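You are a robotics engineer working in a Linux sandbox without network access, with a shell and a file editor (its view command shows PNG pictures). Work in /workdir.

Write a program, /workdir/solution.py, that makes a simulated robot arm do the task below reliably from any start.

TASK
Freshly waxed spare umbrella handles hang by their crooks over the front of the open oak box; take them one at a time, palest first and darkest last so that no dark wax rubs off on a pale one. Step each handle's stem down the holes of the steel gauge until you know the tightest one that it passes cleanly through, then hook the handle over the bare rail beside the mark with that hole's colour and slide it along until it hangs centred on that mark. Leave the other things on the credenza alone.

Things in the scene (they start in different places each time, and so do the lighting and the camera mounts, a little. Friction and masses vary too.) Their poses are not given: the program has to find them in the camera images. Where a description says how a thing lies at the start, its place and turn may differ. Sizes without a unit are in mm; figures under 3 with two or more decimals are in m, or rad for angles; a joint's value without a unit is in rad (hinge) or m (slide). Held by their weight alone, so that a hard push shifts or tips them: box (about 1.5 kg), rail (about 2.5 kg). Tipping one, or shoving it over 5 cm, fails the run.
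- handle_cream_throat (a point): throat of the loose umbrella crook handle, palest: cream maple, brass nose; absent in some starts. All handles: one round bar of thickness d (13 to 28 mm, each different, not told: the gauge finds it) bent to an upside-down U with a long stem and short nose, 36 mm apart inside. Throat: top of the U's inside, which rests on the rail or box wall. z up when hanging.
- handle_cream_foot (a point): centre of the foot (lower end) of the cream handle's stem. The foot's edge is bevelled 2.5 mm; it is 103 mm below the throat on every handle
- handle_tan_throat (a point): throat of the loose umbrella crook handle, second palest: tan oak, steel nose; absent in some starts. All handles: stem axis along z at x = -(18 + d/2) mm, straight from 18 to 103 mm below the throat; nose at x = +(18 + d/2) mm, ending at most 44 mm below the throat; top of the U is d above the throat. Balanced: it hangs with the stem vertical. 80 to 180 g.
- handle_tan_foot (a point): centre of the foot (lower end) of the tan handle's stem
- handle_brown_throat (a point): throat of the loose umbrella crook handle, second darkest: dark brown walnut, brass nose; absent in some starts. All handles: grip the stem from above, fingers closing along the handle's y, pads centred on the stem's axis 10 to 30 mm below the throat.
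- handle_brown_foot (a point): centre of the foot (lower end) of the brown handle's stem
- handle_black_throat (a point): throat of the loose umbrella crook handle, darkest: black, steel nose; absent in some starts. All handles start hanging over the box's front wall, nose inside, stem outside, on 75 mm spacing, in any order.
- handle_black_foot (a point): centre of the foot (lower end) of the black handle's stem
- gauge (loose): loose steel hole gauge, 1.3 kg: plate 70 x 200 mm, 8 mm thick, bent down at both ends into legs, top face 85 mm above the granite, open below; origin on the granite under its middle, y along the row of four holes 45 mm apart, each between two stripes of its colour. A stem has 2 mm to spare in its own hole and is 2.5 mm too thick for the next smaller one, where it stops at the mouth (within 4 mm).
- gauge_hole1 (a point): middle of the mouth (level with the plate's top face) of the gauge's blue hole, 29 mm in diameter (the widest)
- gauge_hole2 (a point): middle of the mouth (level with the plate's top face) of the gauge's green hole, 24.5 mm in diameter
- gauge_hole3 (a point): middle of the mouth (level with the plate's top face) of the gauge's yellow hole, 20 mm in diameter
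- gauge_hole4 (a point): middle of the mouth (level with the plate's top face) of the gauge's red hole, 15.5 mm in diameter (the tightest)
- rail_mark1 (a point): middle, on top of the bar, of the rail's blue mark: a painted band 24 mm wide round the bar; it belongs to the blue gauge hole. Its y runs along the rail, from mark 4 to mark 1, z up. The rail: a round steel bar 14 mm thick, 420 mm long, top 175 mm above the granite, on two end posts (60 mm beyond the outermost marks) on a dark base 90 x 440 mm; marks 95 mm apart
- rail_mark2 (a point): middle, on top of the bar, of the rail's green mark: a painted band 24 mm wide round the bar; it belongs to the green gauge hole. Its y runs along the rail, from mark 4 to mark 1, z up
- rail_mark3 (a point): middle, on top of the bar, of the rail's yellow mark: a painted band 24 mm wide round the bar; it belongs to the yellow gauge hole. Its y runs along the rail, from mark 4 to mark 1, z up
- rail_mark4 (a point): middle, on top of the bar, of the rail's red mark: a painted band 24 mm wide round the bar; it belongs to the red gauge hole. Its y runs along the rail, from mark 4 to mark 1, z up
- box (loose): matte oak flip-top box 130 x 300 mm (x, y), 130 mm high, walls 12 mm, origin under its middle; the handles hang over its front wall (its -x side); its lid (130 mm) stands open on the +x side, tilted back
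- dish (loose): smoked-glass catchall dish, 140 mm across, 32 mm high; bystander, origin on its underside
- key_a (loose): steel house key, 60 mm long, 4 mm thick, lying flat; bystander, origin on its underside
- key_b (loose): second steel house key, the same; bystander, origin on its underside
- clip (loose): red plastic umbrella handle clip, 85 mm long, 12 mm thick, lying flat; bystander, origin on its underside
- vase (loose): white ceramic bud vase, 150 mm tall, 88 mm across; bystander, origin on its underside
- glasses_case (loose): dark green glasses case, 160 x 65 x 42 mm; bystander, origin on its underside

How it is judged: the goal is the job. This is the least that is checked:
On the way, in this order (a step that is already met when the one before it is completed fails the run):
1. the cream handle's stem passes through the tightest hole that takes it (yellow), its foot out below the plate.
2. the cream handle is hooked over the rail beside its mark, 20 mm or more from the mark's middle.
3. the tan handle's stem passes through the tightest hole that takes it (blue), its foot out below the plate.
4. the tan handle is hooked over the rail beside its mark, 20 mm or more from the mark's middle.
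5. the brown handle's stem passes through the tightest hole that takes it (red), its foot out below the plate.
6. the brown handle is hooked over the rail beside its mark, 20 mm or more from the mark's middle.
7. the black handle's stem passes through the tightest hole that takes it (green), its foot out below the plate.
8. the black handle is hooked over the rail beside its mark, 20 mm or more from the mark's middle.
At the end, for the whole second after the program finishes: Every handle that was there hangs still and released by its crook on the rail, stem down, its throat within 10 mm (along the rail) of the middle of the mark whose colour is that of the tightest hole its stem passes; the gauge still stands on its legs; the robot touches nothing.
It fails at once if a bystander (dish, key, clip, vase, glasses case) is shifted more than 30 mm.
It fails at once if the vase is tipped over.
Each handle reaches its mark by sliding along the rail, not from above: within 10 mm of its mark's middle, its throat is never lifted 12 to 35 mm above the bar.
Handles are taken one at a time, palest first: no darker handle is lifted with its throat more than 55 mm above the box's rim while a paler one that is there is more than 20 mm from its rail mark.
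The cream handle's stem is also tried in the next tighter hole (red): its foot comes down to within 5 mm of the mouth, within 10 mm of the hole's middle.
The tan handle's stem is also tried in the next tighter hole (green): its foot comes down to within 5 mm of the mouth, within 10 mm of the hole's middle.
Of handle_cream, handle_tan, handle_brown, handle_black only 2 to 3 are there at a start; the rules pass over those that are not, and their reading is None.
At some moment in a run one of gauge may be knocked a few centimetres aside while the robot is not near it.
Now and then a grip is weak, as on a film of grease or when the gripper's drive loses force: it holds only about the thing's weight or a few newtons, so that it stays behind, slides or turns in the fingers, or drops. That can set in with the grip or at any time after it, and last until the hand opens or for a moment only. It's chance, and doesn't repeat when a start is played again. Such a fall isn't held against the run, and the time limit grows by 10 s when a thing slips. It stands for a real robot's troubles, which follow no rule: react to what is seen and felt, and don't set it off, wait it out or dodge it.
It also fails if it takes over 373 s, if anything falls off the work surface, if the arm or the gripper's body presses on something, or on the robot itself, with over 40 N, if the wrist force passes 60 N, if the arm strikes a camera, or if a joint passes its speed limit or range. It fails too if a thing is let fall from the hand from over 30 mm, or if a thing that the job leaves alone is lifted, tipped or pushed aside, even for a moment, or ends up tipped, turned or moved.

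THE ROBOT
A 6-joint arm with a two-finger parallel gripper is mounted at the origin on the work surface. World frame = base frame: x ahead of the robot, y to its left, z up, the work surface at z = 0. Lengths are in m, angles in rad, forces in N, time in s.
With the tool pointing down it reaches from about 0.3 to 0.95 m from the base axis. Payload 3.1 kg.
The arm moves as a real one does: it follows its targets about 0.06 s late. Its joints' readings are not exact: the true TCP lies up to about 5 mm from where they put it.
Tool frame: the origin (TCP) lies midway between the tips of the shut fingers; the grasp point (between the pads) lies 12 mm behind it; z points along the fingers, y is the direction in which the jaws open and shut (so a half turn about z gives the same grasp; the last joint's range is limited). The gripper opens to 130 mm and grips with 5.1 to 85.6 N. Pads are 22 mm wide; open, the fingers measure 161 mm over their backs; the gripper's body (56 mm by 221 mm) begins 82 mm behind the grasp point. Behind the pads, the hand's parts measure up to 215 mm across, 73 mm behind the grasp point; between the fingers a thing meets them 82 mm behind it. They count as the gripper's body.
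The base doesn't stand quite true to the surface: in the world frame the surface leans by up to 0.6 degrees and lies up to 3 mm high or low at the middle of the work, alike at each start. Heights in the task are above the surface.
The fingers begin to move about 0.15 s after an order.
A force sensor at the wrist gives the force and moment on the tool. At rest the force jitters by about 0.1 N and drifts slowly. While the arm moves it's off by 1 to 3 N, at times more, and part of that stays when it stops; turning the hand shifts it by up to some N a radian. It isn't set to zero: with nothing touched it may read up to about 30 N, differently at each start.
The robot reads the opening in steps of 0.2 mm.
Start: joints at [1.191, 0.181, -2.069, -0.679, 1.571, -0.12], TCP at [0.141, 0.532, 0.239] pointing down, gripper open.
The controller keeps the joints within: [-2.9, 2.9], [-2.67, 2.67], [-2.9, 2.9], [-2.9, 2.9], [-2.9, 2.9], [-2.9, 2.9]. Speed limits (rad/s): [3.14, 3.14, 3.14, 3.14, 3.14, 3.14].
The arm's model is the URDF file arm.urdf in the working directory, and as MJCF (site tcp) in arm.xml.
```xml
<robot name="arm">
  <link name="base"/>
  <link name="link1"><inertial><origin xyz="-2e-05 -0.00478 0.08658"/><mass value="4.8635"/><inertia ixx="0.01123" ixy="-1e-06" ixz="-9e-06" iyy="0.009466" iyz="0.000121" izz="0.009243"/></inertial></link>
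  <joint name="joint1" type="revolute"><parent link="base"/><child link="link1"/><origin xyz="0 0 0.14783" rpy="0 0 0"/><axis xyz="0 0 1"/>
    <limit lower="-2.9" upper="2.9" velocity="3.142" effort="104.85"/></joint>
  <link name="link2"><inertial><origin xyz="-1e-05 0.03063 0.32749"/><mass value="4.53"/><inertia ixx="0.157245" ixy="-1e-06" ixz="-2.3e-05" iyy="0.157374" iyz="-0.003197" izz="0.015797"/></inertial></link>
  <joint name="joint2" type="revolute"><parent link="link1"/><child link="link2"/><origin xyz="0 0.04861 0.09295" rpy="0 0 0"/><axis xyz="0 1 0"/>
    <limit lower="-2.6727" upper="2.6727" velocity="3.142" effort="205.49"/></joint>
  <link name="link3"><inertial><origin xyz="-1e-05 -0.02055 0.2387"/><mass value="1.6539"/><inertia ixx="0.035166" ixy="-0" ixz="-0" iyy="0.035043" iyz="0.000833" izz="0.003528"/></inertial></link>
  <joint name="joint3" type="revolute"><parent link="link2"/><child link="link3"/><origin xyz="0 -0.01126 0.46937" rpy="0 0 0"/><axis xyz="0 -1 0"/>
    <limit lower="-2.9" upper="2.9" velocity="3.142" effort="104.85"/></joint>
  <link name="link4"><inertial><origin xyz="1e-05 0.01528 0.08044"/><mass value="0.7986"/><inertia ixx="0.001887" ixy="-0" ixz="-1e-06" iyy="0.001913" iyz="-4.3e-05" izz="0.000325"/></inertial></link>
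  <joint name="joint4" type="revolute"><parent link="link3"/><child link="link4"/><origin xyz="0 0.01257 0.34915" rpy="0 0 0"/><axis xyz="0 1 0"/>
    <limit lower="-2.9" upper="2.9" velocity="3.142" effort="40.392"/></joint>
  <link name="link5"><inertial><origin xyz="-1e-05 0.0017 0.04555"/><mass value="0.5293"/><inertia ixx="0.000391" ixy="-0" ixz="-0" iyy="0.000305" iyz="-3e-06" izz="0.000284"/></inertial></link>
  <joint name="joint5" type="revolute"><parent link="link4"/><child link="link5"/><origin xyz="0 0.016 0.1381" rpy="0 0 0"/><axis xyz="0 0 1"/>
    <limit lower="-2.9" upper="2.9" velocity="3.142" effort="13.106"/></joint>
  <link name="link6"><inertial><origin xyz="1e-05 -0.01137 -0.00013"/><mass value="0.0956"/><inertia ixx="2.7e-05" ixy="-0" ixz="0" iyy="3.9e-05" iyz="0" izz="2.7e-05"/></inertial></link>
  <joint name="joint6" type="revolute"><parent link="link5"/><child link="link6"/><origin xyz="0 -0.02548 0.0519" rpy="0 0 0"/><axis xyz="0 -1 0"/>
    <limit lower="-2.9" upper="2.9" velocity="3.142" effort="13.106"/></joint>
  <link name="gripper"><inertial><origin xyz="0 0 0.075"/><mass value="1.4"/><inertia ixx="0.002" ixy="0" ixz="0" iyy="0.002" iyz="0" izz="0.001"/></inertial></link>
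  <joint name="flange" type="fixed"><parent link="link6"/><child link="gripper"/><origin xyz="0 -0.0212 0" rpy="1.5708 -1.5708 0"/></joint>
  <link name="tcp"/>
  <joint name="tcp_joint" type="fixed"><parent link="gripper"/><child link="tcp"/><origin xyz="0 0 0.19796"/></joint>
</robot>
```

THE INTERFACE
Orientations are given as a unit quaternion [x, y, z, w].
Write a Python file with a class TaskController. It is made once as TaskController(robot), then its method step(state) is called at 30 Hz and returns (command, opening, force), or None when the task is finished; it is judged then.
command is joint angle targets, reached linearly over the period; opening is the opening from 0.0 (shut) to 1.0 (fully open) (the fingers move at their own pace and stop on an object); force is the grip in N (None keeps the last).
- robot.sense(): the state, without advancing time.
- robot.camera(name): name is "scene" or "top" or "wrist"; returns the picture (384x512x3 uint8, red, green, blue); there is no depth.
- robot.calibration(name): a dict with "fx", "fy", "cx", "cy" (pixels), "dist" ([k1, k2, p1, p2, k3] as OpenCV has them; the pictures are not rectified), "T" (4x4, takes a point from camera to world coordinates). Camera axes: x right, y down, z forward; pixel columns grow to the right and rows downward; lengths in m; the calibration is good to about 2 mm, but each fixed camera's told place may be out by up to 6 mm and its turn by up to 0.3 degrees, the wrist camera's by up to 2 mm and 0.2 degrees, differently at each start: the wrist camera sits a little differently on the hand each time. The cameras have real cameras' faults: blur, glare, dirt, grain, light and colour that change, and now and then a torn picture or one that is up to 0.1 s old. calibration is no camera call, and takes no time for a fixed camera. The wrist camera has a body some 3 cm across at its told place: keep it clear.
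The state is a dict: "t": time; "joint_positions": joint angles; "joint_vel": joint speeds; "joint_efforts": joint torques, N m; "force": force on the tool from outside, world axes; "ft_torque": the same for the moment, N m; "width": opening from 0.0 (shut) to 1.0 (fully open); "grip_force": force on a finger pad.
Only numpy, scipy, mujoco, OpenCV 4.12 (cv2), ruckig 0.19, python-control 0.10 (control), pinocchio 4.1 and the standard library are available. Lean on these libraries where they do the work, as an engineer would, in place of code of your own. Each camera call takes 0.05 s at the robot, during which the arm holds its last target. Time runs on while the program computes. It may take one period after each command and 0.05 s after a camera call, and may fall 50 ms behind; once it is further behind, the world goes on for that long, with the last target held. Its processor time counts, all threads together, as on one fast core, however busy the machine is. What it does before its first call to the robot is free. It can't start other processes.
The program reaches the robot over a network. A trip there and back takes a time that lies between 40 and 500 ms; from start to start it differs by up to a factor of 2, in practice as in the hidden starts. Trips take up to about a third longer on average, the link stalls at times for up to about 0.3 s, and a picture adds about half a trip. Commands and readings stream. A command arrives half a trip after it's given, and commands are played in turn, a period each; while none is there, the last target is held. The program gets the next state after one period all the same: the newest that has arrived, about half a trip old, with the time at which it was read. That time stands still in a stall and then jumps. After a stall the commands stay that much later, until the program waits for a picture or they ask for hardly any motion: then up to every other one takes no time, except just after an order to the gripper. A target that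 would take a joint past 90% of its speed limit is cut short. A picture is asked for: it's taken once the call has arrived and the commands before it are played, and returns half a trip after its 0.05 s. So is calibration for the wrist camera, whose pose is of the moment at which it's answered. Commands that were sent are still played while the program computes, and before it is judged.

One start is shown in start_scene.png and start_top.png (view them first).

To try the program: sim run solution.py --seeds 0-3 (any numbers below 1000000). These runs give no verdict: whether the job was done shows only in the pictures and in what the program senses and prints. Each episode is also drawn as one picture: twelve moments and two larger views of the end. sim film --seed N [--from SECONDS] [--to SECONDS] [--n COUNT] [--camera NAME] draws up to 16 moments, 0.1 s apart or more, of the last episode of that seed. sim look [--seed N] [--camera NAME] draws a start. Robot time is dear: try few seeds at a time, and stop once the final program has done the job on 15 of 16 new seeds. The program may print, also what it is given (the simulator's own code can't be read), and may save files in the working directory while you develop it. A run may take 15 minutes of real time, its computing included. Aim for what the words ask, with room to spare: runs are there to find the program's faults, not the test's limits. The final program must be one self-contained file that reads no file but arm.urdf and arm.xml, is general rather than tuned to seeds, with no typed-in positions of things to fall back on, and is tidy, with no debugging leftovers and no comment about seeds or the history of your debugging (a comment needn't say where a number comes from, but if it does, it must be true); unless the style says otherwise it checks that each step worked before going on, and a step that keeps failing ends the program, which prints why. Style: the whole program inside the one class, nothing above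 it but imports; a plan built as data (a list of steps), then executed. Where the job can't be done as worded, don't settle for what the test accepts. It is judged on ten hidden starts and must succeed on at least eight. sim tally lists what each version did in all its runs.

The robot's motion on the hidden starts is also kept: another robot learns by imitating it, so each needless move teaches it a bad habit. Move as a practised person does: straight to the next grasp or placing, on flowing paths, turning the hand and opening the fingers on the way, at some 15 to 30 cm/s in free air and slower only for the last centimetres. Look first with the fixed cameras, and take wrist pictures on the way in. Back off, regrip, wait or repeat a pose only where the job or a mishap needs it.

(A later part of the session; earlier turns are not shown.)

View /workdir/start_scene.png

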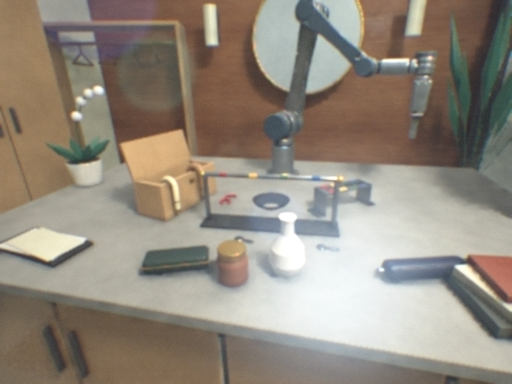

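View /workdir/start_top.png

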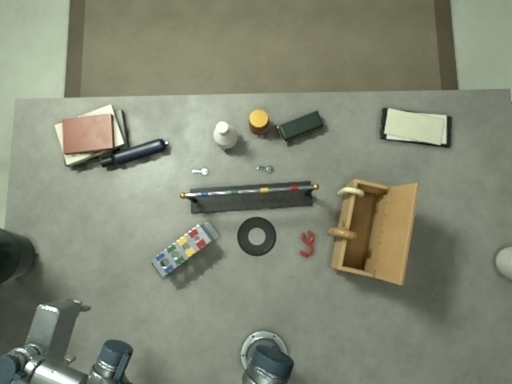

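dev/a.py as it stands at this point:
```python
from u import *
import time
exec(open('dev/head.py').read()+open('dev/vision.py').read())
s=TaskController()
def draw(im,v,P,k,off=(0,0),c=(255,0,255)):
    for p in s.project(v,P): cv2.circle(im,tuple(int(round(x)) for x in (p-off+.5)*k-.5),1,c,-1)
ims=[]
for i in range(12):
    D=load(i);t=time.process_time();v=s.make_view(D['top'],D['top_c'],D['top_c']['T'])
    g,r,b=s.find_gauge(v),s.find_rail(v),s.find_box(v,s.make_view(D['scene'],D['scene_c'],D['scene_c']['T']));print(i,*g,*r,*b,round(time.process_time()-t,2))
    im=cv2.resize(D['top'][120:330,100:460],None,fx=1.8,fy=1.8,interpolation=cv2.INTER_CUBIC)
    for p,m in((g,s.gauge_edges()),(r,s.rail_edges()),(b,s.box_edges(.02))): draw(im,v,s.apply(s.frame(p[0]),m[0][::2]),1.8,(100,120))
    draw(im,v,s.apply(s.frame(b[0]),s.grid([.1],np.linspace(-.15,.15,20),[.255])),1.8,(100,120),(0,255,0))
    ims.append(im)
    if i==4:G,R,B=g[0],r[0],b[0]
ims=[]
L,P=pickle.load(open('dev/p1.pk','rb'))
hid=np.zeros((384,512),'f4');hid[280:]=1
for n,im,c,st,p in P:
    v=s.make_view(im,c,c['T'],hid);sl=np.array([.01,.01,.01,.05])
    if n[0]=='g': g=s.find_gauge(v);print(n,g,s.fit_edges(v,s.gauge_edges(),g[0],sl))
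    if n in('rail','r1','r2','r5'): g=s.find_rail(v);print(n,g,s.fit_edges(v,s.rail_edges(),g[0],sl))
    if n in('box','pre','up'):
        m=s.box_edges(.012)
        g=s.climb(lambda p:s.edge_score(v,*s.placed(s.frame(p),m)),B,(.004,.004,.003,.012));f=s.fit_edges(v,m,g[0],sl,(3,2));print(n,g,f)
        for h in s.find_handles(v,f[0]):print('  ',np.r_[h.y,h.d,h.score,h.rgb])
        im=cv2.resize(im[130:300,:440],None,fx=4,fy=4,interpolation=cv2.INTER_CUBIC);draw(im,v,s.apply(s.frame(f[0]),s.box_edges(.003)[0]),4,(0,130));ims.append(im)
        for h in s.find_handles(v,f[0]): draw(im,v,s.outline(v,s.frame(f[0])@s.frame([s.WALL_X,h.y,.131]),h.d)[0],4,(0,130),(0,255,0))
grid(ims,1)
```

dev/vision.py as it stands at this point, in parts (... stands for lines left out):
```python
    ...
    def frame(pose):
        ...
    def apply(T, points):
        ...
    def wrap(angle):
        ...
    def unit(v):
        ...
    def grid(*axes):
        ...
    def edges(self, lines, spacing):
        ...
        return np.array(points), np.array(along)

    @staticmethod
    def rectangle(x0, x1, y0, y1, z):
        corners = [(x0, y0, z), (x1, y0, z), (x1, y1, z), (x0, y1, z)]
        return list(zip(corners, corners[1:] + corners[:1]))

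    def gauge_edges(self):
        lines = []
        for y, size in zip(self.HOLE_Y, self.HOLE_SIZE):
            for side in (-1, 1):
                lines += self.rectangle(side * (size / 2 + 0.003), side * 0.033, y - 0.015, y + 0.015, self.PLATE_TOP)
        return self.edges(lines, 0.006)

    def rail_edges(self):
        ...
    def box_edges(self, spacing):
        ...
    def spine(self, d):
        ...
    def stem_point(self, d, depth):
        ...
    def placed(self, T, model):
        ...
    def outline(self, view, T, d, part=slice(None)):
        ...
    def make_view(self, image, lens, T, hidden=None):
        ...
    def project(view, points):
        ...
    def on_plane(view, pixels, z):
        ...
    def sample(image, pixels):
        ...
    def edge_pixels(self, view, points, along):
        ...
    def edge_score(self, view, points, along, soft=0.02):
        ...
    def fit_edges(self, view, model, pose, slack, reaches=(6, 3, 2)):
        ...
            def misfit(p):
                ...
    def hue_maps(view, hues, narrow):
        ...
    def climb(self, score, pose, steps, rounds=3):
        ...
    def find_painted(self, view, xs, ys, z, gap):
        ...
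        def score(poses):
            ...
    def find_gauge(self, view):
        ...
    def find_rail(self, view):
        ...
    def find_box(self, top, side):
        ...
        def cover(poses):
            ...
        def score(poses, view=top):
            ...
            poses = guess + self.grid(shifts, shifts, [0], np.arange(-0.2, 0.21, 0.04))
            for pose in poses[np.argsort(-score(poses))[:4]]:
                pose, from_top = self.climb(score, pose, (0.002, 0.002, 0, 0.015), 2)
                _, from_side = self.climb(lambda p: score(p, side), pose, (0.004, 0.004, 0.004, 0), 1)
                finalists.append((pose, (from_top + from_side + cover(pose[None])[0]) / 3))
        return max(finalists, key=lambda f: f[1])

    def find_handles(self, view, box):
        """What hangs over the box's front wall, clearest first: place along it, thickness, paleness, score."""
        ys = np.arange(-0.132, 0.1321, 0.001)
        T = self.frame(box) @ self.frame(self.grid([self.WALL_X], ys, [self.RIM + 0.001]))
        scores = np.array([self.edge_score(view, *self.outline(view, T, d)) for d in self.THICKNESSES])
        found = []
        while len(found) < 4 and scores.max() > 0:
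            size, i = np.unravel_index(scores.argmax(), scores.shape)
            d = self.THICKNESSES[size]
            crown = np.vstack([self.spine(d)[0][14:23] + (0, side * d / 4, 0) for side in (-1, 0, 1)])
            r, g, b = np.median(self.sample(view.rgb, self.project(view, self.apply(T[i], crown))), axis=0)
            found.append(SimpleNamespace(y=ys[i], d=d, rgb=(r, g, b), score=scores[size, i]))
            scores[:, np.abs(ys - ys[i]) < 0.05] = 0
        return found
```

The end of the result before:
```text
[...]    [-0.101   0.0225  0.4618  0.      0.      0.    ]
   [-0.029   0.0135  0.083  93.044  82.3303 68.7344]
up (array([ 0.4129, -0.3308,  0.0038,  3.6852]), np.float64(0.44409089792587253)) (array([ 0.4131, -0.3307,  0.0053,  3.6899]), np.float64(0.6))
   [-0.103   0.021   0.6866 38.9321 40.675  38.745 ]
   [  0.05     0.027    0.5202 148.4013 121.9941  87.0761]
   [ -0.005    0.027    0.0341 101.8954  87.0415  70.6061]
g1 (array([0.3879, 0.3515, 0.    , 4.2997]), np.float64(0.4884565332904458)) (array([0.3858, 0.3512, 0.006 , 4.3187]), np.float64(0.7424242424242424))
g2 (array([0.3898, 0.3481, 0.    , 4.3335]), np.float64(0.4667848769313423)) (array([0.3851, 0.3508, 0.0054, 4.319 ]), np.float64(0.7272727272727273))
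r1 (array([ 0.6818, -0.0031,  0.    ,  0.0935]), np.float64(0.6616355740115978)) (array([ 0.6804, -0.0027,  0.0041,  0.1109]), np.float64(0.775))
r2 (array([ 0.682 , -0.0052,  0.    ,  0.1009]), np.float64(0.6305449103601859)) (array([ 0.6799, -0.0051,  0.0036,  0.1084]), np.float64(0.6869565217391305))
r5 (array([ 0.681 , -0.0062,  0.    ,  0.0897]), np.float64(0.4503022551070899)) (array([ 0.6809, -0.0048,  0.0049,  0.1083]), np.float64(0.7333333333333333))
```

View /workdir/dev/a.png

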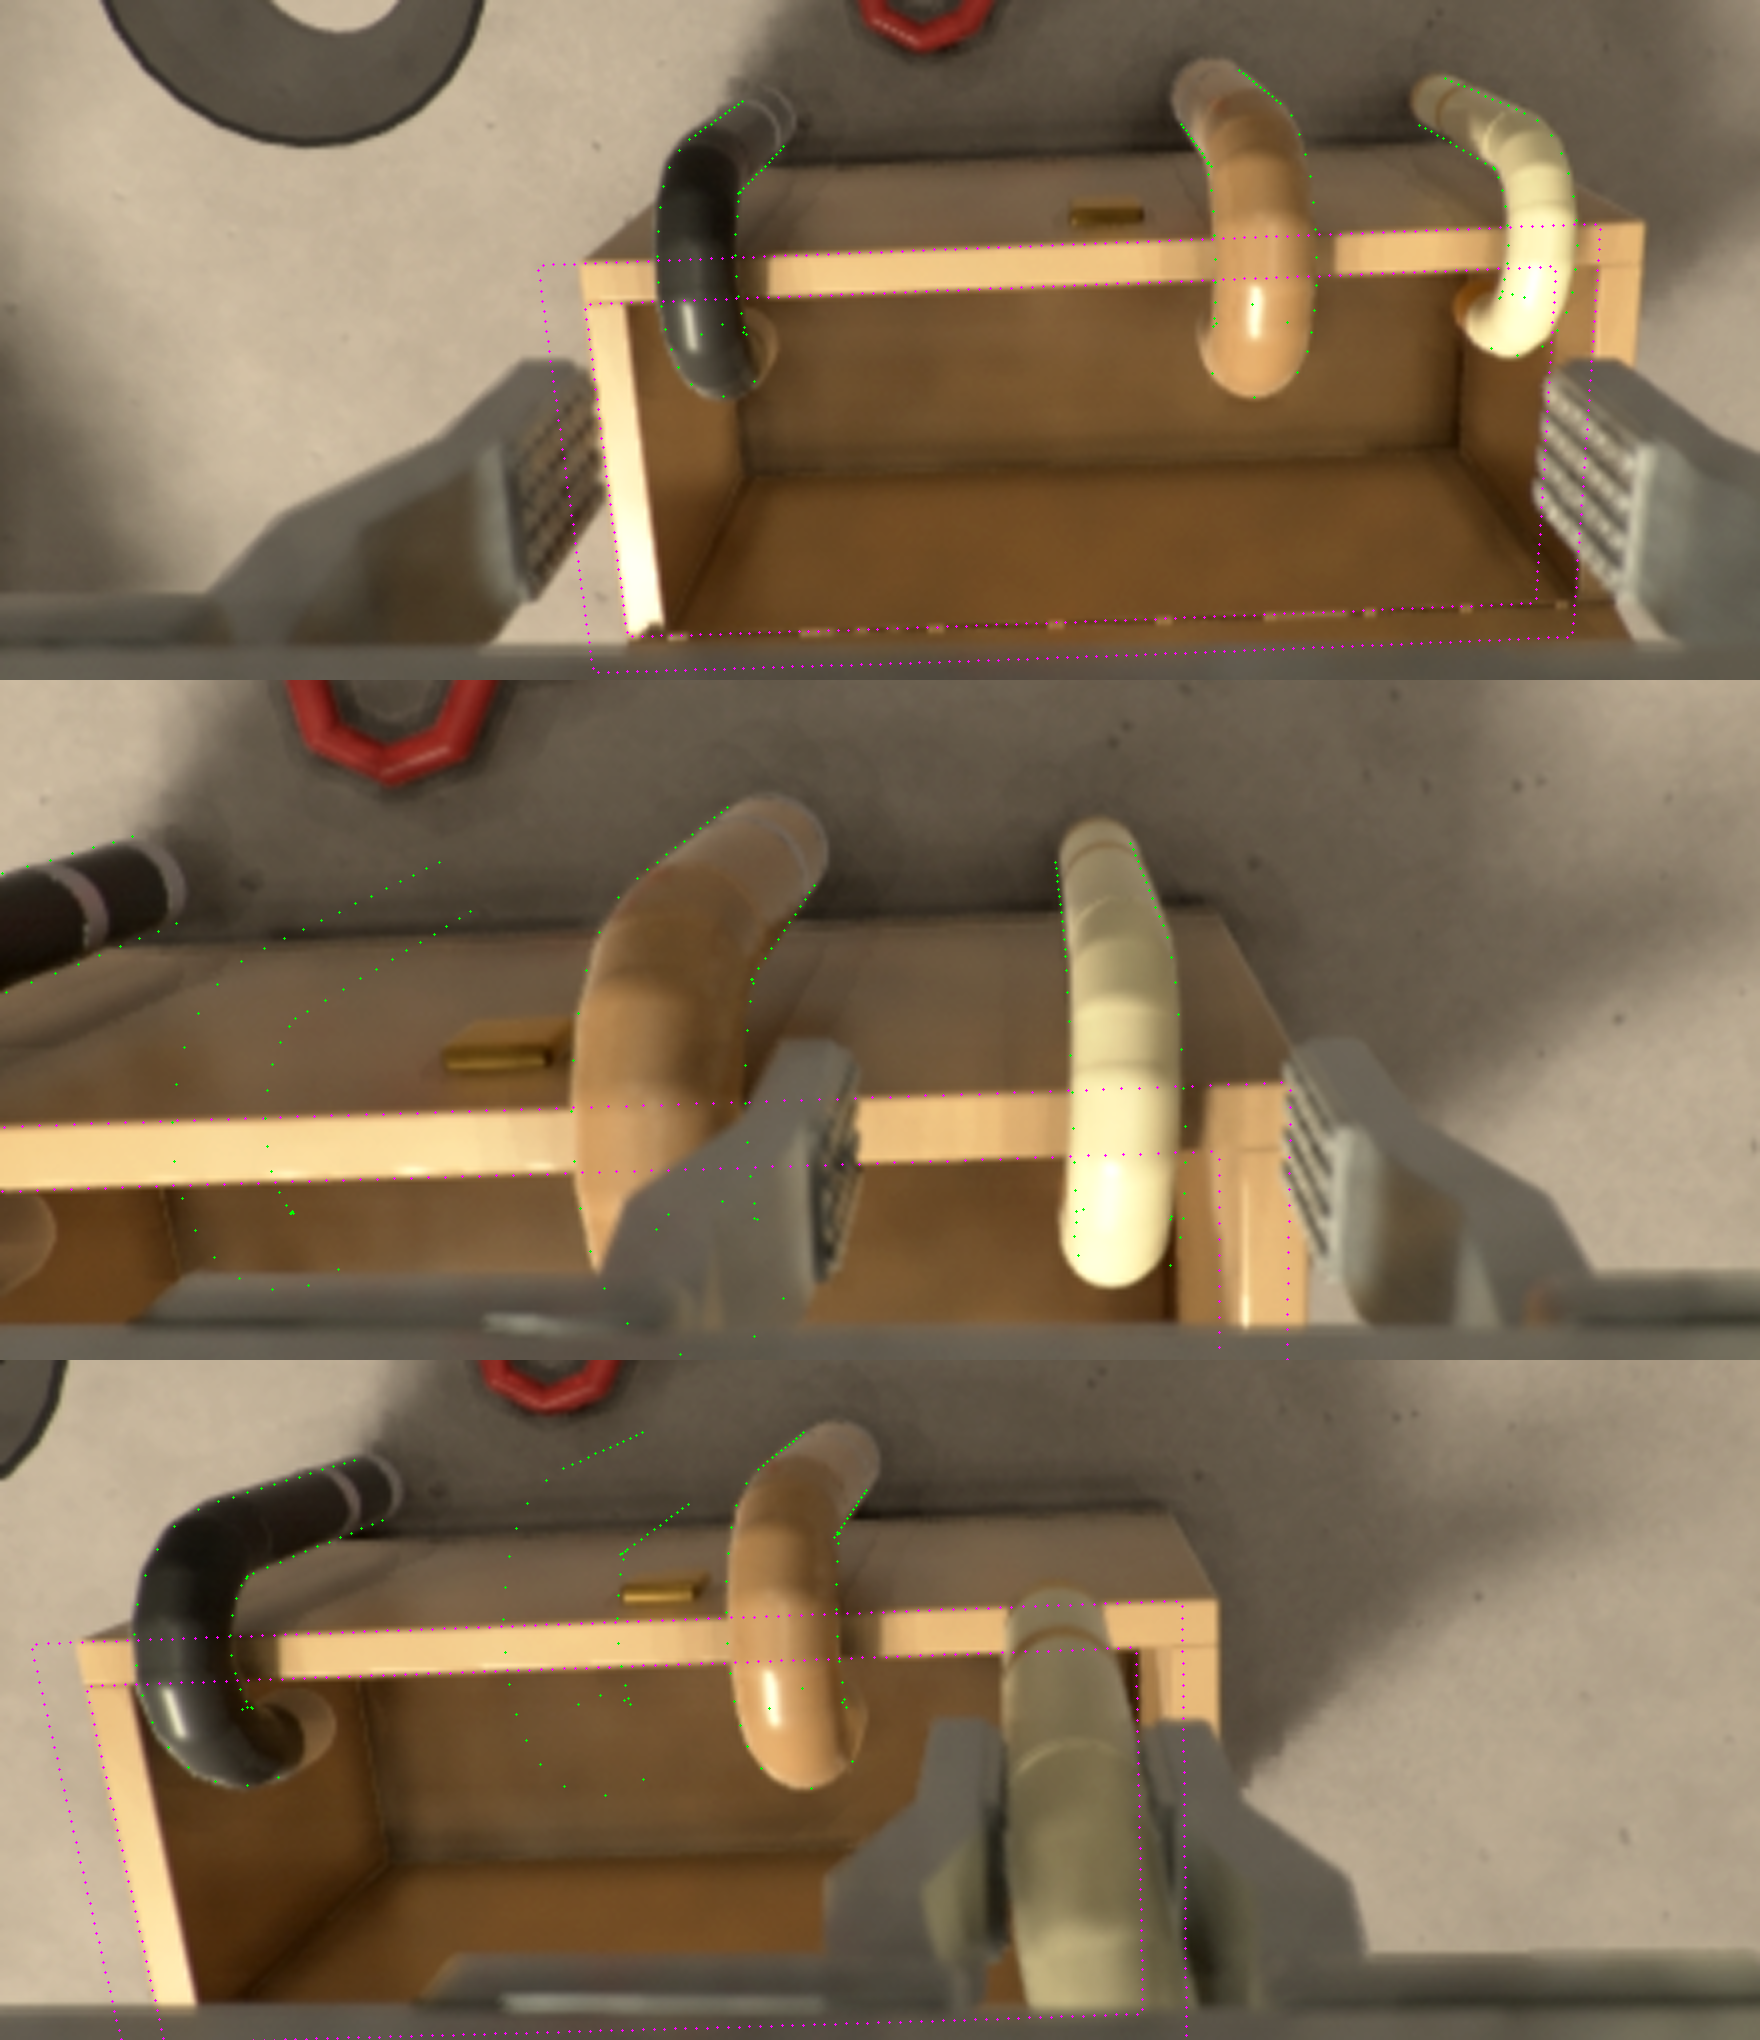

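```bash
cd /workdir; python - <<'E'
s=open('dev/vision.py').read()
s=s.replace('''                lines += self.rectangle(side * (size / 2 + 0.003), side * 0.033, y - 0.015, y + 0.015, self.PLATE_TOP)
        return self.edges(lines, 0.006)''','''                a, _, b, c = self.rectangle(side * (size / 2 + 0.003), side * 0.031, y - 0.015, y + 0.015,
                                            self.PLATE_TOP)
                lines += [a, b, c]
        return self.edges(lines, 0.005)''').replace('''    def gauge_edges(self):
''','''    def gauge_edges(self):
        """The stripes' edges, but for those too near the plate's own edge to be told from it."""
''')
a=s.index('    def find_handles')
s=s[:a]+'''    def fit_box(self, view, box):
        """Refines the box's pose on a wrist picture: first across its front wall, then along it and in height."""
        model = self.box_edges(0.008)
        sill = self.edges([((-0.065, -0.15, 0), (-0.065, 0.15, 0))], 0.02)
        front = (model[0][:, 0] < 0) & (np.abs(model[1][:, 1]) > 0.5)
        ends = np.abs(model[1][:, 0]) > 0.5

        def best(poses, part):
            return poses[self.edge_score(view, *self.placed(self.frame(poses), part)).argmax()]

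        across = np.r_[self.frame(box)[:3, 0], 0]
        moves = self.grid(np.arange(-0.03, 0.03, 0.001), np.arange(-0.1, 0.1, 0.007)) @ [across, (0, 0, 0, 1)]
        box = best(box + moves, [np.vstack([a[front][::2], b]) for a, b in zip(model, sill)])
        along = np.r_[self.frame(box)[:3, 1], 0]
        sight = np.r_[self.unit(view.T[:3, 3] - self.apply(self.frame(box), (self.WALL_X, 0, self.RIM))), 0]
        moves = self.grid(np.arange(-0.03, 0.03, 0.001), np.arange(-0.01, 0.011, 0.002)) @ [along, sight]
        box = best(box + moves, [a[ends] for a in model])
        return self.fit_edges(view, model, box, np.array([0.02, 0.02, 0.02, 0.1]), (3, 2))

    def find_handles(self, view, box):
        """What hangs over the box's front wall, clearest first."""
        ys = np.arange(-0.132, 0.1321, 0.001)
        T = self.frame(box) @ self.frame(self.grid([self.WALL_X], ys, [self.RIM + 0.001]))
        scores = np.array([self.edge_score(view, *self.outline(view, T, d, np.r_[0:12:2, 12:23]))
                           for d in self.THICKNESSES])
        found = []
        while scores.max() > 0.25:
            size, i = np.unravel_index(scores.argmax(), scores.shape)
            d = self.THICKNESSES[size]
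            crown = np.vstack([self.spine(d)[0][15:23] + (0, side * d / 4, 0) for side in (-1, 0, 1)])
            r, g, b = np.median(self.sample(view.rgb, self.project(view, self.apply(T[i], crown))), axis=0)
            found.append(SimpleNamespace(y=ys[i], d=d, rgb=np.array([r, g, b]), score=scores[size, i]))
            scores[:, np.abs(ys - ys[i]) < 0.05] = 0
        return found

    def held_score(self, view, grips, d):
        """How well the stem's free end is seen for each of these poses of the handle in the hand."""
        T = view.hand @ grips
        a = np.linspace(-1.3, 1.3, 12)
        arc = (self.stem_point(d, self.STEM - 0.0025) + d / 2 * np.c_[-np.cos(a), np.sin(a), 0 * a],
               np.c_[np.sin(a), np.cos(a), 0 * a])
        return (self.edge_score(view, *self.outline(view, T, d, slice(0, 7)))
                + self.edge_score(view, *self.placed(T, arc))) / 2

'''
open('dev/vision.py','w').write(s)
E
cat > dev/ctrl.py <<'E'
    # Motion
    FAST = 0.30
    NEAR = 0.12
    CARRY_Z = 0.285
    TRIES = 4

    def __init__(self, robot):
        cv2.setNumThreads(1)
        self.robot = robot
        self.model = mujoco.MjModel.from_xml_path("arm.xml")
        self.data = mujoco.MjData(self.model)
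        self.state = robot.sense()
        self.q = np.array(self.state["joint_positions"], float)
        self.pose = self.pose_of(self.hand(), near=self.q[0] - self.q[5] + np.pi)
        self.lenses = {name: robot.calibration(name) for name in ("top", "scene", "wrist")}
        self.mount = np.linalg.inv(self.hand()) @ self.lenses["wrist"]["T"]
        self.opening = self.SPAN
        self.forces = []
        self.box = self.gauge = self.rail = None
        self.handles = []
        self.program = self.run()

    def step(self, state):
        self.state = state
        self.forces = self.forces[-14:] + [np.array(state["force"])]
        try:
            next(self.program)
        except StopIteration:
            return None
        self.q = self.solve(self.pose, self.q)
        return self.q, self.opening / self.SPAN, self.GRIP_FORCE

    # ------------------------------------------------------------------ plan

    def run(self):
        if (yield from self.execute([(self.survey, None), (self.sort_handles, None)])):
            plan = [(action, handle) for handle in self.handles
                    for action in (self.take, self.measure, self.hook, self.slide, self.release)]
            if (yield from self.execute(plan)):
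                print("Done: every handle hangs on its mark.")

    def execute(self, plan):
        """Runs (action, handle) steps. An action that fails returns why, and the actions that make up for it."""
        failures = {}
        while plan:
            action, handle = plan.pop(0)
            fault = yield from (action(handle) if handle else action())
            if fault:
                why, *remedy = fault
                label = action.__name__ + (f" ({handle.name})" if handle else "")
                failures[label] = failures.get(label, 0) + 1
                print(f"{self.state['t']:.1f} s, {label}: {why}")
                if failures[label] >= self.TRIES or not remedy:
                    print(f"Stopped: {label} cannot be done: {why}")
                    return False
                plan[:0] = [(cure, handle) for cure in remedy]
        return True

    # ------------------------------------------------------------------ steps

    def survey(self):
        """Finds the box, the gauge and the rail with the fixed cameras."""
        yield
        top, side = self.fixed_view("top"), self.fixed_view("scene")
        found = {"box": self.find_box(top, side), "gauge": self.find_gauge(top), "rail": self.find_rail(top)}
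        self.note(found)
        for name, least in (("box", 0.4), ("gauge", 0.1), ("rail", 0.08)):
            if found[name][1] < least:
                return f"the {name} is not seen", self.survey
        self.box, self.gauge, self.rail = (pose for pose, _ in found.values())

    def sort_handles(self):
        """Looks into the box on the way in and lists its handles, palest first."""
        self.opening = 0.06
        yield from self.travel(*self.route(self.over_box(0)))
        seen = (yield from self.look_at_box())[:3]
        if len(seen) < 2:
            return "fewer than two handles are seen", self.sort_handles
        self.handles = sorted(seen, key=lambda h: -self.paleness(h.rgb))
        for i, handle in enumerate(self.handles):
            handle.name, handle.hole, handle.in_sight = f"handle {i + 1}", None, i == 0

    @staticmethod
    def paleness(rgb):
        """Brightness, with a little credit for warmth: that tells dark brown from a glossy black."""
        return np.log(rgb.mean()) + np.clip(np.log(rgb[0] / rgb[2]), 0, 0.5) * np.interp(rgb.mean(), (60, 140), (1.5, 0))

    def take(self, handle):
        """Grips the handle's stem at the box."""
        self.opening = handle.d + 0.034
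        if not handle.in_sight:
            yield from self.travel(*self.route(self.over_box(handle.y / 2)))
            seen = [h for h in (yield from self.look_at_box()) if abs(h.y - handle.y) < 0.035]
            if not seen:
                return "it is not seen on the box", self.take
            handle.y = seen[0].y
        handle.in_sight = False
        handle.grip = self.frame(-self.stem_point(handle.d, self.GRIP_DEPTH + self.PAD_BACK))
        grasp = self.hand_for(handle, self.on_wall(handle.y))
        yield from self.travel((self.raised(grasp, 0.075), self.FAST, 0.03), (grasp, self.NEAR, 0))
        self.opening = 0.0
        yield from self.until(lambda: self.state["grip_force"] > 3 or self.width() < 0.004, 2.0)
        yield from self.wait(0.1)
        self.note("grip", self.width(), self.state["grip_force"], handle.d)
        if abs(self.width() - handle.d) > 0.005:
            self.opening = handle.d + 0.034
            yield from self.until(lambda: self.width() > self.opening - 0.005, 1.5)
            return "the fingers did not close on the stem", self.take
        felt = self.width() + 0.001
        handle.grip[0, 3] += (felt - handle.d) / 2
        handle.d = felt

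    def measure(self, handle):
        """Steps the stem down the gauge, from the hole that the fingers suggest until one stops it."""
        likely = max(0, int(np.sum(self.HOLE_SIZE > handle.d)) - 1)
        yield from self.travel(*self.route(self.over_hole(handle, likely, 0.03)))
        view = yield from self.wrist_view()
        if not self.check_grip(view, handle):
            return ("it has slipped in the fingers",)
        gauge, match = self.fit_edges(view, self.gauge_edges(), self.find_gauge(view)[0], np.array([0.02, 0.02, 0.02, 0.1]))
        self.note("gauge", gauge, match)
        if match < 0.4:
            return "the gauge is not seen from close by", self.measure
        self.gauge = gauge
        handle.hole, way_out = None, []
        for hole in range(likely, len(self.HOLE_SIZE)):
            mouth = self.over_hole(handle, hole, 0)
            yield from self.travel(*way_out, (self.raised(mouth, 0.016), self.NEAR, 0.008),
                                   (self.raised(mouth, 0.006), self.NEAR, 0))
            stopped = yield from self.lower(mouth[2], 0.016, *((0.014, 1.2) if hole == likely else (0.009, 0.3)))
            self.note("hole", hole, stopped, (self.hand()[:3, 3] - mouth[:3]) * 1000)
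            if stopped:
                break
            handle.hole = hole
            way_out = [(self.raised(self.pose, 0.032), self.NEAR, 0.008)]
        if handle.hole != likely:
            return "the gauge and the fingers disagree about its thickness", self.measure
        print(f"{handle.name}: the tightest hole it passes is {self.COLOURS[handle.hole]}")

    def hook(self, handle):
        """Lowers the crook onto the bare bar beside its mark, on the side away from the nearer post."""
        mark = self.MARK_Y[handle.hole]
        beside = mark - 0.033 * np.sign(mark)
        above = self.hand_for(handle, self.on_bar(beside))
        above[2] = self.CARRY_Z
        yield from self.travel(*self.route(above))
        view = yield from self.wrist_view()
        if not self.check_grip(view, handle):
            return ("it has slipped in the fingers",)
        if not self.fit_rail(view):
            return "the rail is not seen from close by", self.hook
        seat = self.hand_for(handle, self.on_bar(beside))
        yield from self.travel((self.raised(seat, 0.08), self.FAST, 0.04), (self.raised(seat, 0.007), 0.2, 0))
        touched = yield from self.lower(seat[2], 0.008, 0.009, 0.05)
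        self.note("seat", touched, (self.hand()[:3, 3] - seat[:3]) * 1000)
        if not touched:
            return "the crook did not meet the bar", self.hook

    def slide(self, handle):
        """Eases the pressure off the bar and slides the crook along it to the mark."""
        eased = self.pose.copy()
        eased[2] = self.hand()[2, 3] + 0.0003
        along = self.frame(self.rail)[:3, 1]
        gap = self.on_bar(self.MARK_Y[handle.hole])[:3, 3] - (self.frame(eased) @ handle.grip)[:3, 3]
        yield from self.travel((eased, self.NEAR, 0.0005), (eased + np.r_[along * (gap @ along), 0, 0, 0], 0.06, 0))

    def release(self, handle):
        """Lets go, rises, and sees that the handle hangs on its mark."""
        self.opening = handle.d + 0.034
        yield from self.until(lambda: self.width() > handle.d + 0.006, 2.0)
        yield from self.travel((np.r_[self.pose[:2], self.CARRY_Z, self.pose[3:]], self.FAST, 0))
        view = yield from self.wrist_view()
        self.fit_rail(view)
        offsets = np.arange(-0.04, 0.0401, 0.001)
        T = np.array([self.on_bar(self.MARK_Y[handle.hole] + y) for y in offsets])
        scores = self.edge_score(view, *self.outline(view, T, handle.d, np.r_[0:12:2, 12:23]))
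        self.note("hung", offsets[scores.argmax()], scores.max())

    # ------------------------------------------------------------------ looking

    def fixed_view(self, name):
        return self.make_view(self.robot.camera(name), self.lenses[name], self.lenses[name]["T"])

    def wrist_view(self):
        """A wrist picture with the hand at rest and its own parts masked."""
        yield from self.wait(0.13)
        image = self.robot.camera("wrist")
        self.state = self.robot.sense()
        return self.hand_view(image)

    def hand_view(self, image):
        in_hand = SimpleNamespace(T=self.mount, lens=self.lenses["wrist"])
        hidden = np.zeros(image.shape[:2], np.float32)
        half = self.width() / 2
        finger = np.vstack([self.grid([-x, x], [half, half + y], [z])
                            for x, y, z in ((0.011, 0.013, -0.001), (0.014, 0.022, 0.035), (0.014, 0.04, 0.06))])
        for part in (finger, finger * (1, -1, 1), self.grid([-0.03, 0.03], [-0.12, 0.12], [0.087])):
            cv2.fillConvexPoly(hidden, cv2.convexHull(self.project(in_hand, part).astype(np.int32)), 1)
        view = self.make_view(image, in_hand.lens, self.hand() @ self.mount, hidden)
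        view.hand = self.hand()
        return view

    def look_at_box(self):
        view = yield from self.wrist_view()
        box, match = self.fit_box(view, self.box)
        self.note("box", box, match)
        if match < 0.35:
            return []
        self.box = box
        found = self.find_handles(view, box)
        self.note([np.r_[h.y, h.d, h.score, h.rgb.round()] for h in found])
        return found

    def fit_rail(self, view):
        rail, match = self.fit_edges(view, self.rail_edges(), self.find_rail(view)[0], np.array([0.02, 0.02, 0.02, 0.1]), (4, 3, 2))
        self.note("rail", rail, match)
        if match < 0.35 or np.linalg.norm((rail - self.rail)[:3]) > 0.05:
            return False
        self.rail = rail
        return True

    def check_grip(self, view, handle):
        shifts = self.grid(np.arange(-0.005, 0.0051, 0.0004), np.arange(-0.004, 0.0041, 0.0004))
        grips = self.frame(shifts) @ handle.grip
        scores = self.held_score(view, grips, handle.d)
        self.note("held", shifts[scores.argmax()] * 1000, scores.max(), self.width(), self.state["grip_force"])
        handle.grip = grips[scores.argmax()]
        return scores.max() > 0.25 and self.width() > handle.d - 0.004

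    # ------------------------------------------------------------------ places

    def on_wall(self, y):
        return self.frame(self.box) @ self.frame([self.WALL_X, y, self.RIM + 0.001])

    def on_bar(self, y):
        """A handle hanging at y on the bar, its nose towards the robot."""
        return self.facing_base(self.frame(self.rail) @ self.frame([0, y, self.BAR_TOP]), self.rail)

    def facing_base(self, T, centre):
        """T or its half turn: the one that keeps the wrist nearer the middle of its range."""
        return T if T[:2, 0] @ centre[:2] < 0 else T @ self.frame([0, 0, 0, np.pi])

    def over_box(self, y):
        return self.pose_of(self.frame(self.box) @ self.frame([self.WALL_X + 0.01, y, self.CARRY_Z]))

    def over_hole(self, handle, hole, height):
        """Hand pose that puts the foot over a hole, with the row of holes across the picture."""
        foot = self.frame(self.gauge) @ self.frame([0, self.HOLE_Y[hole], self.PLATE_TOP + height])
        there = np.linalg.norm(self.pose[:2] - self.gauge[:2]) < 0.15
        foot = self.facing_base(foot, -self.frame(self.pose)[:2, 0] if there else self.gauge)
        return self.hand_for(handle, foot @ self.frame(-self.stem_point(handle.d, self.STEM)))

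    def hand_for(self, handle, T):
        return self.pose_of(T @ np.linalg.inv(handle.grip))

    @staticmethod
    def raised(pose, height):
        return pose + (0, 0, height, 0, 0, 0)

    def route(self, goal):
        """Legs that go up, across above the box, the rail and what hangs on them, and down to the goal."""
        if np.linalg.norm((goal - self.pose)[:2]) < 0.01:
            return [(goal, self.NEAR, 0)]
        way = self.apply(np.linalg.inv(self.frame(self.rail)), np.linspace(self.pose[:3], goal[:3], 30))
        by_rail = np.any((np.abs(way[:, 0]) < 0.13) & (np.abs(way[:, 1]) < 0.31))
        z = self.CARRY_Z if by_rail else self.CARRY_Z - 0.04
        up, over = (np.r_[p[:2], max(z, p[2]), p[3:]] for p in (self.pose, goal))
        return [(up, self.FAST, 0.05), (over, self.FAST, 0.05), (goal, self.FAST, 0)]

    # ------------------------------------------------------------------ arm

    def hand(self, q=None):
        """The hand's frame at these joint angles, or as last read."""
        self.data.qpos[:] = self.state["joint_positions"] if q is None else q
        mujoco.mj_kinematics(self.model, self.data)
        site, T = self.data.site("tcp"), np.eye(4)
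        T[:3, :3], T[:3, 3] = site.xmat.reshape(3, 3), site.xpos
        return T @ self.TOOL_TO_HAND

    def width(self):
        return self.state["width"] * self.SPAN

    def pose_of(self, T, near=None):
        """Pose of a hand frame, its yaw counted from `near`: by default the middle of the wrist's range there."""
        yaw, pitch, roll = Rotation.from_matrix(T[:3, :3]).as_euler("ZYX")
        if near is None:
            near = np.arctan2(T[1, 3], T[0, 3]) + np.pi
        return np.r_[T[:3, 3], near + self.wrap(yaw - near), pitch, roll]

    def solve(self, pose, q):
        """Joint angles near q that give this pose."""
        goal, J = self.frame(pose), np.zeros((6, 6))
        for _ in range(3):
            T = self.hand(q)
            mujoco.mj_comPos(self.model, self.data)
            mujoco.mj_jacSite(self.model, self.data, J[:3], J[3:], self.model.site("tcp").id)
            error = np.r_[goal[:3, 3] - T[:3, 3], cv2.Rodrigues(goal[:3, :3] @ T[:3, :3].T)[0].ravel()]
            change = np.linalg.solve(J.T @ J + 1e-5 * np.eye(6), J.T @ error)
            q = np.clip(q + change / max(1, np.abs(change).max() / 0.028), *(0.99 * self.model.jnt_range.T))
        return q

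    def profile(self, length, speed):
        """Distance covered after each period of a jerk-limited move from rest to rest."""
        order, path = ruckig.InputParameter(1), ruckig.Trajectory(1)
        order.current_position, order.target_position = [0.0], [length]
        order.max_velocity, order.max_acceleration, order.max_jerk = [speed], [0.9], [6.0]
        ruckig.Ruckig(1).calculate(order, path)
        return np.array([path.at_time(t)[0][0] for t in np.arange(self.DT, path.duration, self.DT)] + [length])

    def travel(self, *legs):
        """Flows through (pose, speed, blend) legs: each starts when the last has `blend` left to go."""
        start = last = self.pose
        moves, tick = [], 0
        for pose, speed, blend in legs:
            move = pose - last
            length = max(np.linalg.norm(move[:3]), 0.2 * np.linalg.norm(move[3:]))
            if length > 1e-5:
                done = self.profile(length, speed)
                moves.append((move, np.r_[np.zeros(tick), done / length]))
                tick += int(np.sum(length - done > blend))
                last = pose
        for tick in range(max((len(share) for _, share in moves), default=0)):
            self.pose = start + sum(move * share[min(tick, len(share) - 1)] for move, share in moves)
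            yield

    def lower(self, level, depth, speed, patience):
        """Feels its way down to `depth` below `level`, yielding sideways. True if something stops it."""
        unloaded, pressed = np.median(self.forces, axis=0), 0.0
        for _ in range(round(8 / self.DT)):
            z = self.hand()[2, 3]
            if z > level + 0.003 and not pressed:
                unloaded = np.median(self.forces, axis=0)
            force = np.median(self.forces[-3:], axis=0) - unloaded
            caught_up = z - self.pose[2] < 0.008
            if force[2] > 3 and caught_up:
                pressed += self.DT
                if pressed > patience:
                    return True
            elif z < level - depth + 0.002:
                return False
            else:
                pressed = 0.0
                if z - self.pose[2] < 0.005 or self.pose[2] > level + 0.001:
                    self.pose[2] = max(self.pose[2] - speed * self.DT, level - depth)
            if caught_up and z < level + 0.003:
                push = np.linalg.norm(force[:2])
                self.pose[:2] += self.unit(force[:2]) * np.clip(push - 1, 0, 8) * 0.0005 * self.DT
            yield
        return True

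    def wait(self, seconds):
        yield from self.until(lambda: False, seconds)

    def until(self, condition, seconds):
        for _ in range(round(seconds / self.DT)):
            if condition():
                return True
            yield
        return False

E
cat > dev/tail.py <<'E'

import pickle as _p, time as _t
np.set_printoptions(precision=4,suppress=True,linewidth=200,legacy='1.25')
_B=TaskController
class _R:
    def __init__(s,r): s.r=r;s.pics=[]
    def sense(s): return s.r.sense()
    def calibration(s,n): return s.r.calibration(n)
    def camera(s,n):
        im=s.r.camera(n);s.pics.append((n,im,s.r.sense(),s.o.snap()));return im
class TaskController(_B):
    def __init__(s,r):
        s.rec=_R(r);s.rec.o=s;s.log=[];s.fn='dev/r/%d.pk'%_t.time_ns();print('FILE',s.fn);super().__init__(s.rec)
    def snap(s): return _p.dumps((s.box,s.gauge,s.rail,s.handles))
    def note(s,*a): print('  %.1f'%s.state['t'],*[round(float(x),4) if isinstance(x,(float,np.floating)) else x for x in a])
    def step(s,st):
        n=len(s.rec.pics);r=None
        try: r=super().step(st)
        finally:
            s.log.append(np.r_[st['t'],st['force'],st['ft_torque'],st['width']*130,st['grip_force'],s.pose,s.hand()[:3,3],st['joint_positions']])
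            if r is None or len(s.rec.pics)>n: _p.dump((s.lenses,s.mount,s.rec.pics,np.array(s.log)),open(s.fn,'wb'))
        return r
E
mkdir -p dev/r; cat > dev/run.sh <<'E'
#!/bin/bash
cd /workdir; cat dev/head.py dev/ctrl.py dev/vision.py dev/tail.py $2 > dev/dbg.py
sim run dev/dbg.py --seeds $1 | tee -a dev/all.log > dev/last.log
awk '/^seed [0-9]+:/{s=$2;sub(":","",s)} /FILE/{system("mv "$2" dev/r/s"s".pk")}' dev/last.log; sed 's/array//g' dev/last.log | grep -v FILE
E
chmod +x dev/run.sh; time dev/run.sh 0-3
```

```text
seed 0: ran (36.38 s, 0.99 s of it while the program computed)
  peaks (forces smoothed over 0.04 s; joint_speed as a share of its limit): {'wrist_N': 14.55, 'joint_speed': 0.62}
  printed:
      0.1 {'box': (([ 0.4932, -0.2213,  0.    ,  4.6424]), 0.6413236182922709), 'gauge': (([ 0.4421,  0.1874, -0.    ,  0.8404]), 0.2792863687755016), 'rail': (([ 0.6927,  0.0334, -0.    ,  0.0847]), 0.2852315683849156)}
      4.4 box [ 0.4885 -0.2276  0.0051  4.6498] 0.8679
      4.4 [([  0.113 ,   0.018 ,   0.6819, 191.    , 227.    , 264.    ]), ([  0.034 ,   0.0135,   0.5418, 104.    ,  66.    ,  56.    ])]
      6.5 grip 0.017 69.9941 0.018
      9.7 held [0.6 0. ] 0.5739 0.017 69.9991
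      9.7 gauge [0.4378 0.1851 0.0064 0.8361] 0.9231
      11.9 hole 2 False [  0.012    0.002  -14.1067]
      14.6 hole 3 True [ 1.2887 -0.1252 -3.6009]
    handle 1: the tightest hole it passes is yellow
      16.9 held [0.6 0. ] 0.5528 0.017 69.9996
      16.9 rail [0.6961 0.0339 0.0051 0.0851] 0.4393
      18.7 seat True [0.1743 0.096  1.8744]
      21.3 rail [0.6916 0.0326 0.0062 0.1096] 0.5895
      21.3 hung 0.0 0.478
      23.2 box [ 0.4884 -0.2272  0.0048  4.652 ] 0.7965
      23.2 [([  0.034 ,   0.0135,   0.589 , 106.    ,  64.    ,  60.    ])]
      25.4 grip 0.0125 69.9099 0.0135
      28.1 held [2.6 0. ] 0.497 0.0125 69.9288
      28.1 gauge [0.4387 0.1848 0.0072 0.8356] 0.9286
      30.7 hole 3 False [ -0.0563  -0.391  -14.0256]
    handle 2: the tightest hole it passes is red
      33.1 held [-0.2  0.8] 0.4952 0.0125 69.9256
      33.1 rail [0.7379 0.0157 0.0015 5.5767] 0.1429
    33.1 s, hook (handle 2): the rail is not seen from close by
      33.7 held [0.2 0. ] 0.5119 0.0125 69.9251
      33.7 rail [ 0.735   0.0172 -0.0032  5.5654] 0.1429
    33.7 s, hook (handle 2): the rail is not seen from close by
      34.3 held [0.2 0. ] 0.5061 0.0125 69.925
      34.3 rail [ 0.7356  0.0165 -0.0013  5.5696] 0.1786
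    34.3 s, hook (handle 2): the rail is not seen from close by
      35.0 held [-0.2  0. ] 0.5012 0.0125 69.9252
      35.0 rail [ 0.7532  0.0218 -0.0102  5.6114] 0.2283
    35.0 s, hook (handle 2): the rail is not seen from close by
    Stopped: hook (handle 2) cannot be done: the rail is not seen from close by
seed 1: ran (44.42 s, 1.01 s of it while the program computed)
  peaks (forces smoothed over 0.04 s; joint_speed as a share of its limit): {'wrist_N': 24.78, 'joint_speed': 0.61}
  printed:
      0.1 {'box': (([ 0.4872, -0.2196,  0.    ,  4.8417]), 0.6461631793341666), 'gauge': (([ 0.3825,  0.2939, -0.    ,  4.2062]), 0.34266490222216817), 'rail': (([ 0.6225,  0.118 , -0.    ,  6.2358]), 0.36975916801020503)}
      4.4 box [ 0.495  -0.2316  0.0051  4.8326] 0.8654
      4.4 [([ -0.043 ,   0.0165,   0.703 , 156.    , 146.    , 136.    ]), ([  0.04  ,   0.0255,   0.4952, 117.    ,  91.    ,  71.    ])]
      6.5 grip 0.017 69.9949 0.0165
      9.8 held [-1.  -1.2] 0.5333 0.017 69.9953
      9.8 gauge [0.3875 0.2872 0.0076 4.205 ] 0.9451
      12.0 hole 2 False [  0.0152  -0.009  -14.1067]
      14.7 hole 3 True [ 1.1804  0.959  -3.2089]
    handle 1: the tightest hole it passes is yellow
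      17.4 held [2.2 0. ] 0.3792 0.017 69.9966
      17.4 rail [0.6235 0.113  0.006  6.1935] 0.5
      19.4 seat True [0.6406 0.0561 0.1931]
      22.0 rail [0.6248 0.1119 0.0058 6.1945] 0.5688
      22.0 hung 0.003 0.6081
      24.2 box [ 0.4948 -0.2309  0.0047  4.8331] 0.9273
      24.2 [([  0.039 ,   0.024 ,   0.5005, 128.    ,  99.    ,  74.    ])]
      26.3 grip 0.0261 69.9715 0.0255
      29.5 held [ 1.  -0.8] 0.5604 0.0261 69.9812
      29.5 gauge [0.3879 0.287  0.0074 4.2059] 0.86
      32.1 hole 0 True [ 1.2611 -0.0276 -1.5141]
    32.1 s, measure (handle 2): the gauge and the fingers disagree about its thickness
      33.1 held [-1.  -0.4] 0.6037 0.0261 70.0191
      33.1 gauge [0.3886 0.2868 0.0079 4.2014] 0.84
      35.7 hole 0 True [ 1.2391 -0.0093 -2.1095]
    35.7 s, measure (handle 2): the gauge and the fingers disagree about its thickness
      36.7 held [0.2 0.4] 0.599 0.0261 70.02
      36.7 gauge [0.3887 0.2868 0.008  4.2038] 0.8416
      39.4 hole 0 True [ 1.0939  0.1344 -2.1546]
    39.4 s, measure (handle 2): the gauge and the fingers disagree about its thickness
      40.4 held [-0.2  0. ] 0.608 0.0261 70.0198
      40.4 gauge [0.3882 0.2867 0.0077 4.2031] 0.84
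      43.0 hole 0 True [ 1.4029  0.1916 -1.937 ]
    43.0 s, measure (handle 2): the gauge and the fingers disagree about its thickness
    Stopped: measure (handle 2) cannot be done: the gauge and the fingers disagree about its thickness
seed 2: ran (19.28 s, 0.8 s of it while the program computed)
  peaks (forces smoothed over 0.04 s; joint_speed as a share of its limit): {'wrist_N': 3.46, 'joint_speed': 0.34}
  printed:
      0.1 {'box': (([ 0.393 , -0.3012,  0.    ,  4.1238]), 0.630963110301369), 'gauge': (([ 0.3593,  0.3993, -0.    ,  5.3645]), 0.2812398652677075), 'rail': (([ 0.6564,  0.0143, -0.    ,  0.0562]), 0.4259065523510799)}
      4.6 box [ 0.3863 -0.3033  0.004   4.1325] 0.7925
      4.6 [([ 0.114 ,  0.0135,  0.6731, 54.    , 36.    , 34.    ]), ([-0.036 ,  0.021 ,  0.6517, 28.    , 31.    , 36.    ])]
      6.8 grip 0.0123 69.9901 0.0135
      10.7 held [0.2 0. ] 0.4793 0.0123 69.9944
      10.7 gauge [0.3576 0.3969 0.0078 5.3718] 0.9184
      12.8 hole 3 False [  0.0234  -0.0123 -14.3419]
    handle 1: the tightest hole it passes is red
      16.2 held [-0.2 -0.8] 0.6116 0.0123 69.9948
      16.2 rail [ 0.787   0.0242 -0.0004  0.8343] 0.2
    16.2 s, hook (handle 1): the rail is not seen from close by
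      16.8 held [0.2 0. ] 0.615 0.0123 69.9947
      16.8 rail [ 0.6172 -0.006   0.0004  6.0769] 0.1304
    16.8 s, hook (handle 1): the rail is not seen from close by
      17.3 held [-0.2  0. ] 0.6216 0.0123 69.9948
      17.3 rail [ 0.7868  0.0232 -0.002   0.8352] 0.2593
    17.3 s, hook (handle 1): the rail is not seen from close by
      17.9 held [-0.2  0. ] 0.627 0.0123 69.9948
      17.9 rail [ 0.787   0.0228 -0.0002  0.8175] 0.284
    17.9 s, hook (handle 1): the rail is not seen from close by
    Stopped: hook (handle 1) cannot be done: the rail is not seen from close by
seed 3: ran (43.12 s, 1.05 s of it while the program computed)
  peaks (forces smoothed over 0.04 s; joint_speed as a share of its limit): {'wrist_N': 15.79, 'joint_speed': 0.4}
  printed:
      0.1 {'box': (([ 0.3828, -0.2659,  0.    ,  3.9895]), 0.6531460533820468), 'gauge': (([ 0.3921,  0.3135, -0.    ,  1.0598]), 0.33348164485869347), 'rail': (([ 0.6542,  0.0404, -0.    ,  0.0485]), 0.38020435255020857)}
      4.4 box [ 0.3799 -0.2668  0.0051  3.9751] 0.7222
      4.4 [([-0.041 ,  0.021 ,  0.6899, 29.    , 27.    , 28.    ]), ([  0.039 ,   0.018 ,   0.6577, 167.    , 160.    , 144.    ])]
      6.5 grip 0.017 69.8974 0.018
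      9.9 held [3.  0.4] 0.629 0.017 69.9082
      9.9 gauge [0.3931 0.3164 0.0079 1.066 ] 0.9381
      12.1 hole 2 False [  0.4526  -0.7971 -14.0665]
      14.6 hole 3 True [ 1.1609  1.2033 -1.1544]
    handle 1: the tightest hole it passes is yellow
      17.0 held [-1.  -0.8] 0.6161 0.017 69.9076
      17.0 rail [0.6581 0.0449 0.0069 0.0641] 0.6923
      19.2 seat True [ 0.5237  0.2598 -0.5831]
      21.8 rail [0.6589 0.0465 0.0003 0.0433] 0.4717
      21.8 hung -0.001 0.7638
      24.0 box [ 0.3794 -0.2662  0.0049  3.9723] 0.8559
      24.0 [([-0.041 ,  0.021 ,  0.7552, 29.    , 27.    , 28.    ])]
      26.0 grip 0.0215 69.9422 0.021
      29.3 held [-1.  -0.4] 0.582 0.0215 69.9535
      29.3 gauge [0.3932 0.3164 0.0081 1.0663] 0.9184
      31.7 hole 1 False [  0.0146  -0.0103 -14.3432]
      34.5 hole 2 True [ 0.6423  0.8882 -3.9897]
    handle 2: the tightest hole it passes is green
      37.0 held [-0.6  0.4] 0.4617 0.0215 69.9682
      37.0 rail [0.661  0.0453 0.0064 0.0441] 0.5446
      39.1 seat True [ 0.4223 -0.0236  0.0805]
      41.7 rail [0.66   0.0441 0.0063 0.0465] 0.6634
      41.7 hung 0.003 0.4142
    Done: every handle hangs on its mark.
seed 0 drawn, picture: /workdir/pics/film_17_0.png
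seed 1 drawn, picture: /workdir/pics/film_17_1.png
seed 2 drawn, picture: /workdir/pics/film_17_2.png
seed 3 drawn, picture: /workdir/pics/film_17_3.png
4 run

real	3m34.357s
user	0m0.140s
sys	0m0.051s
```

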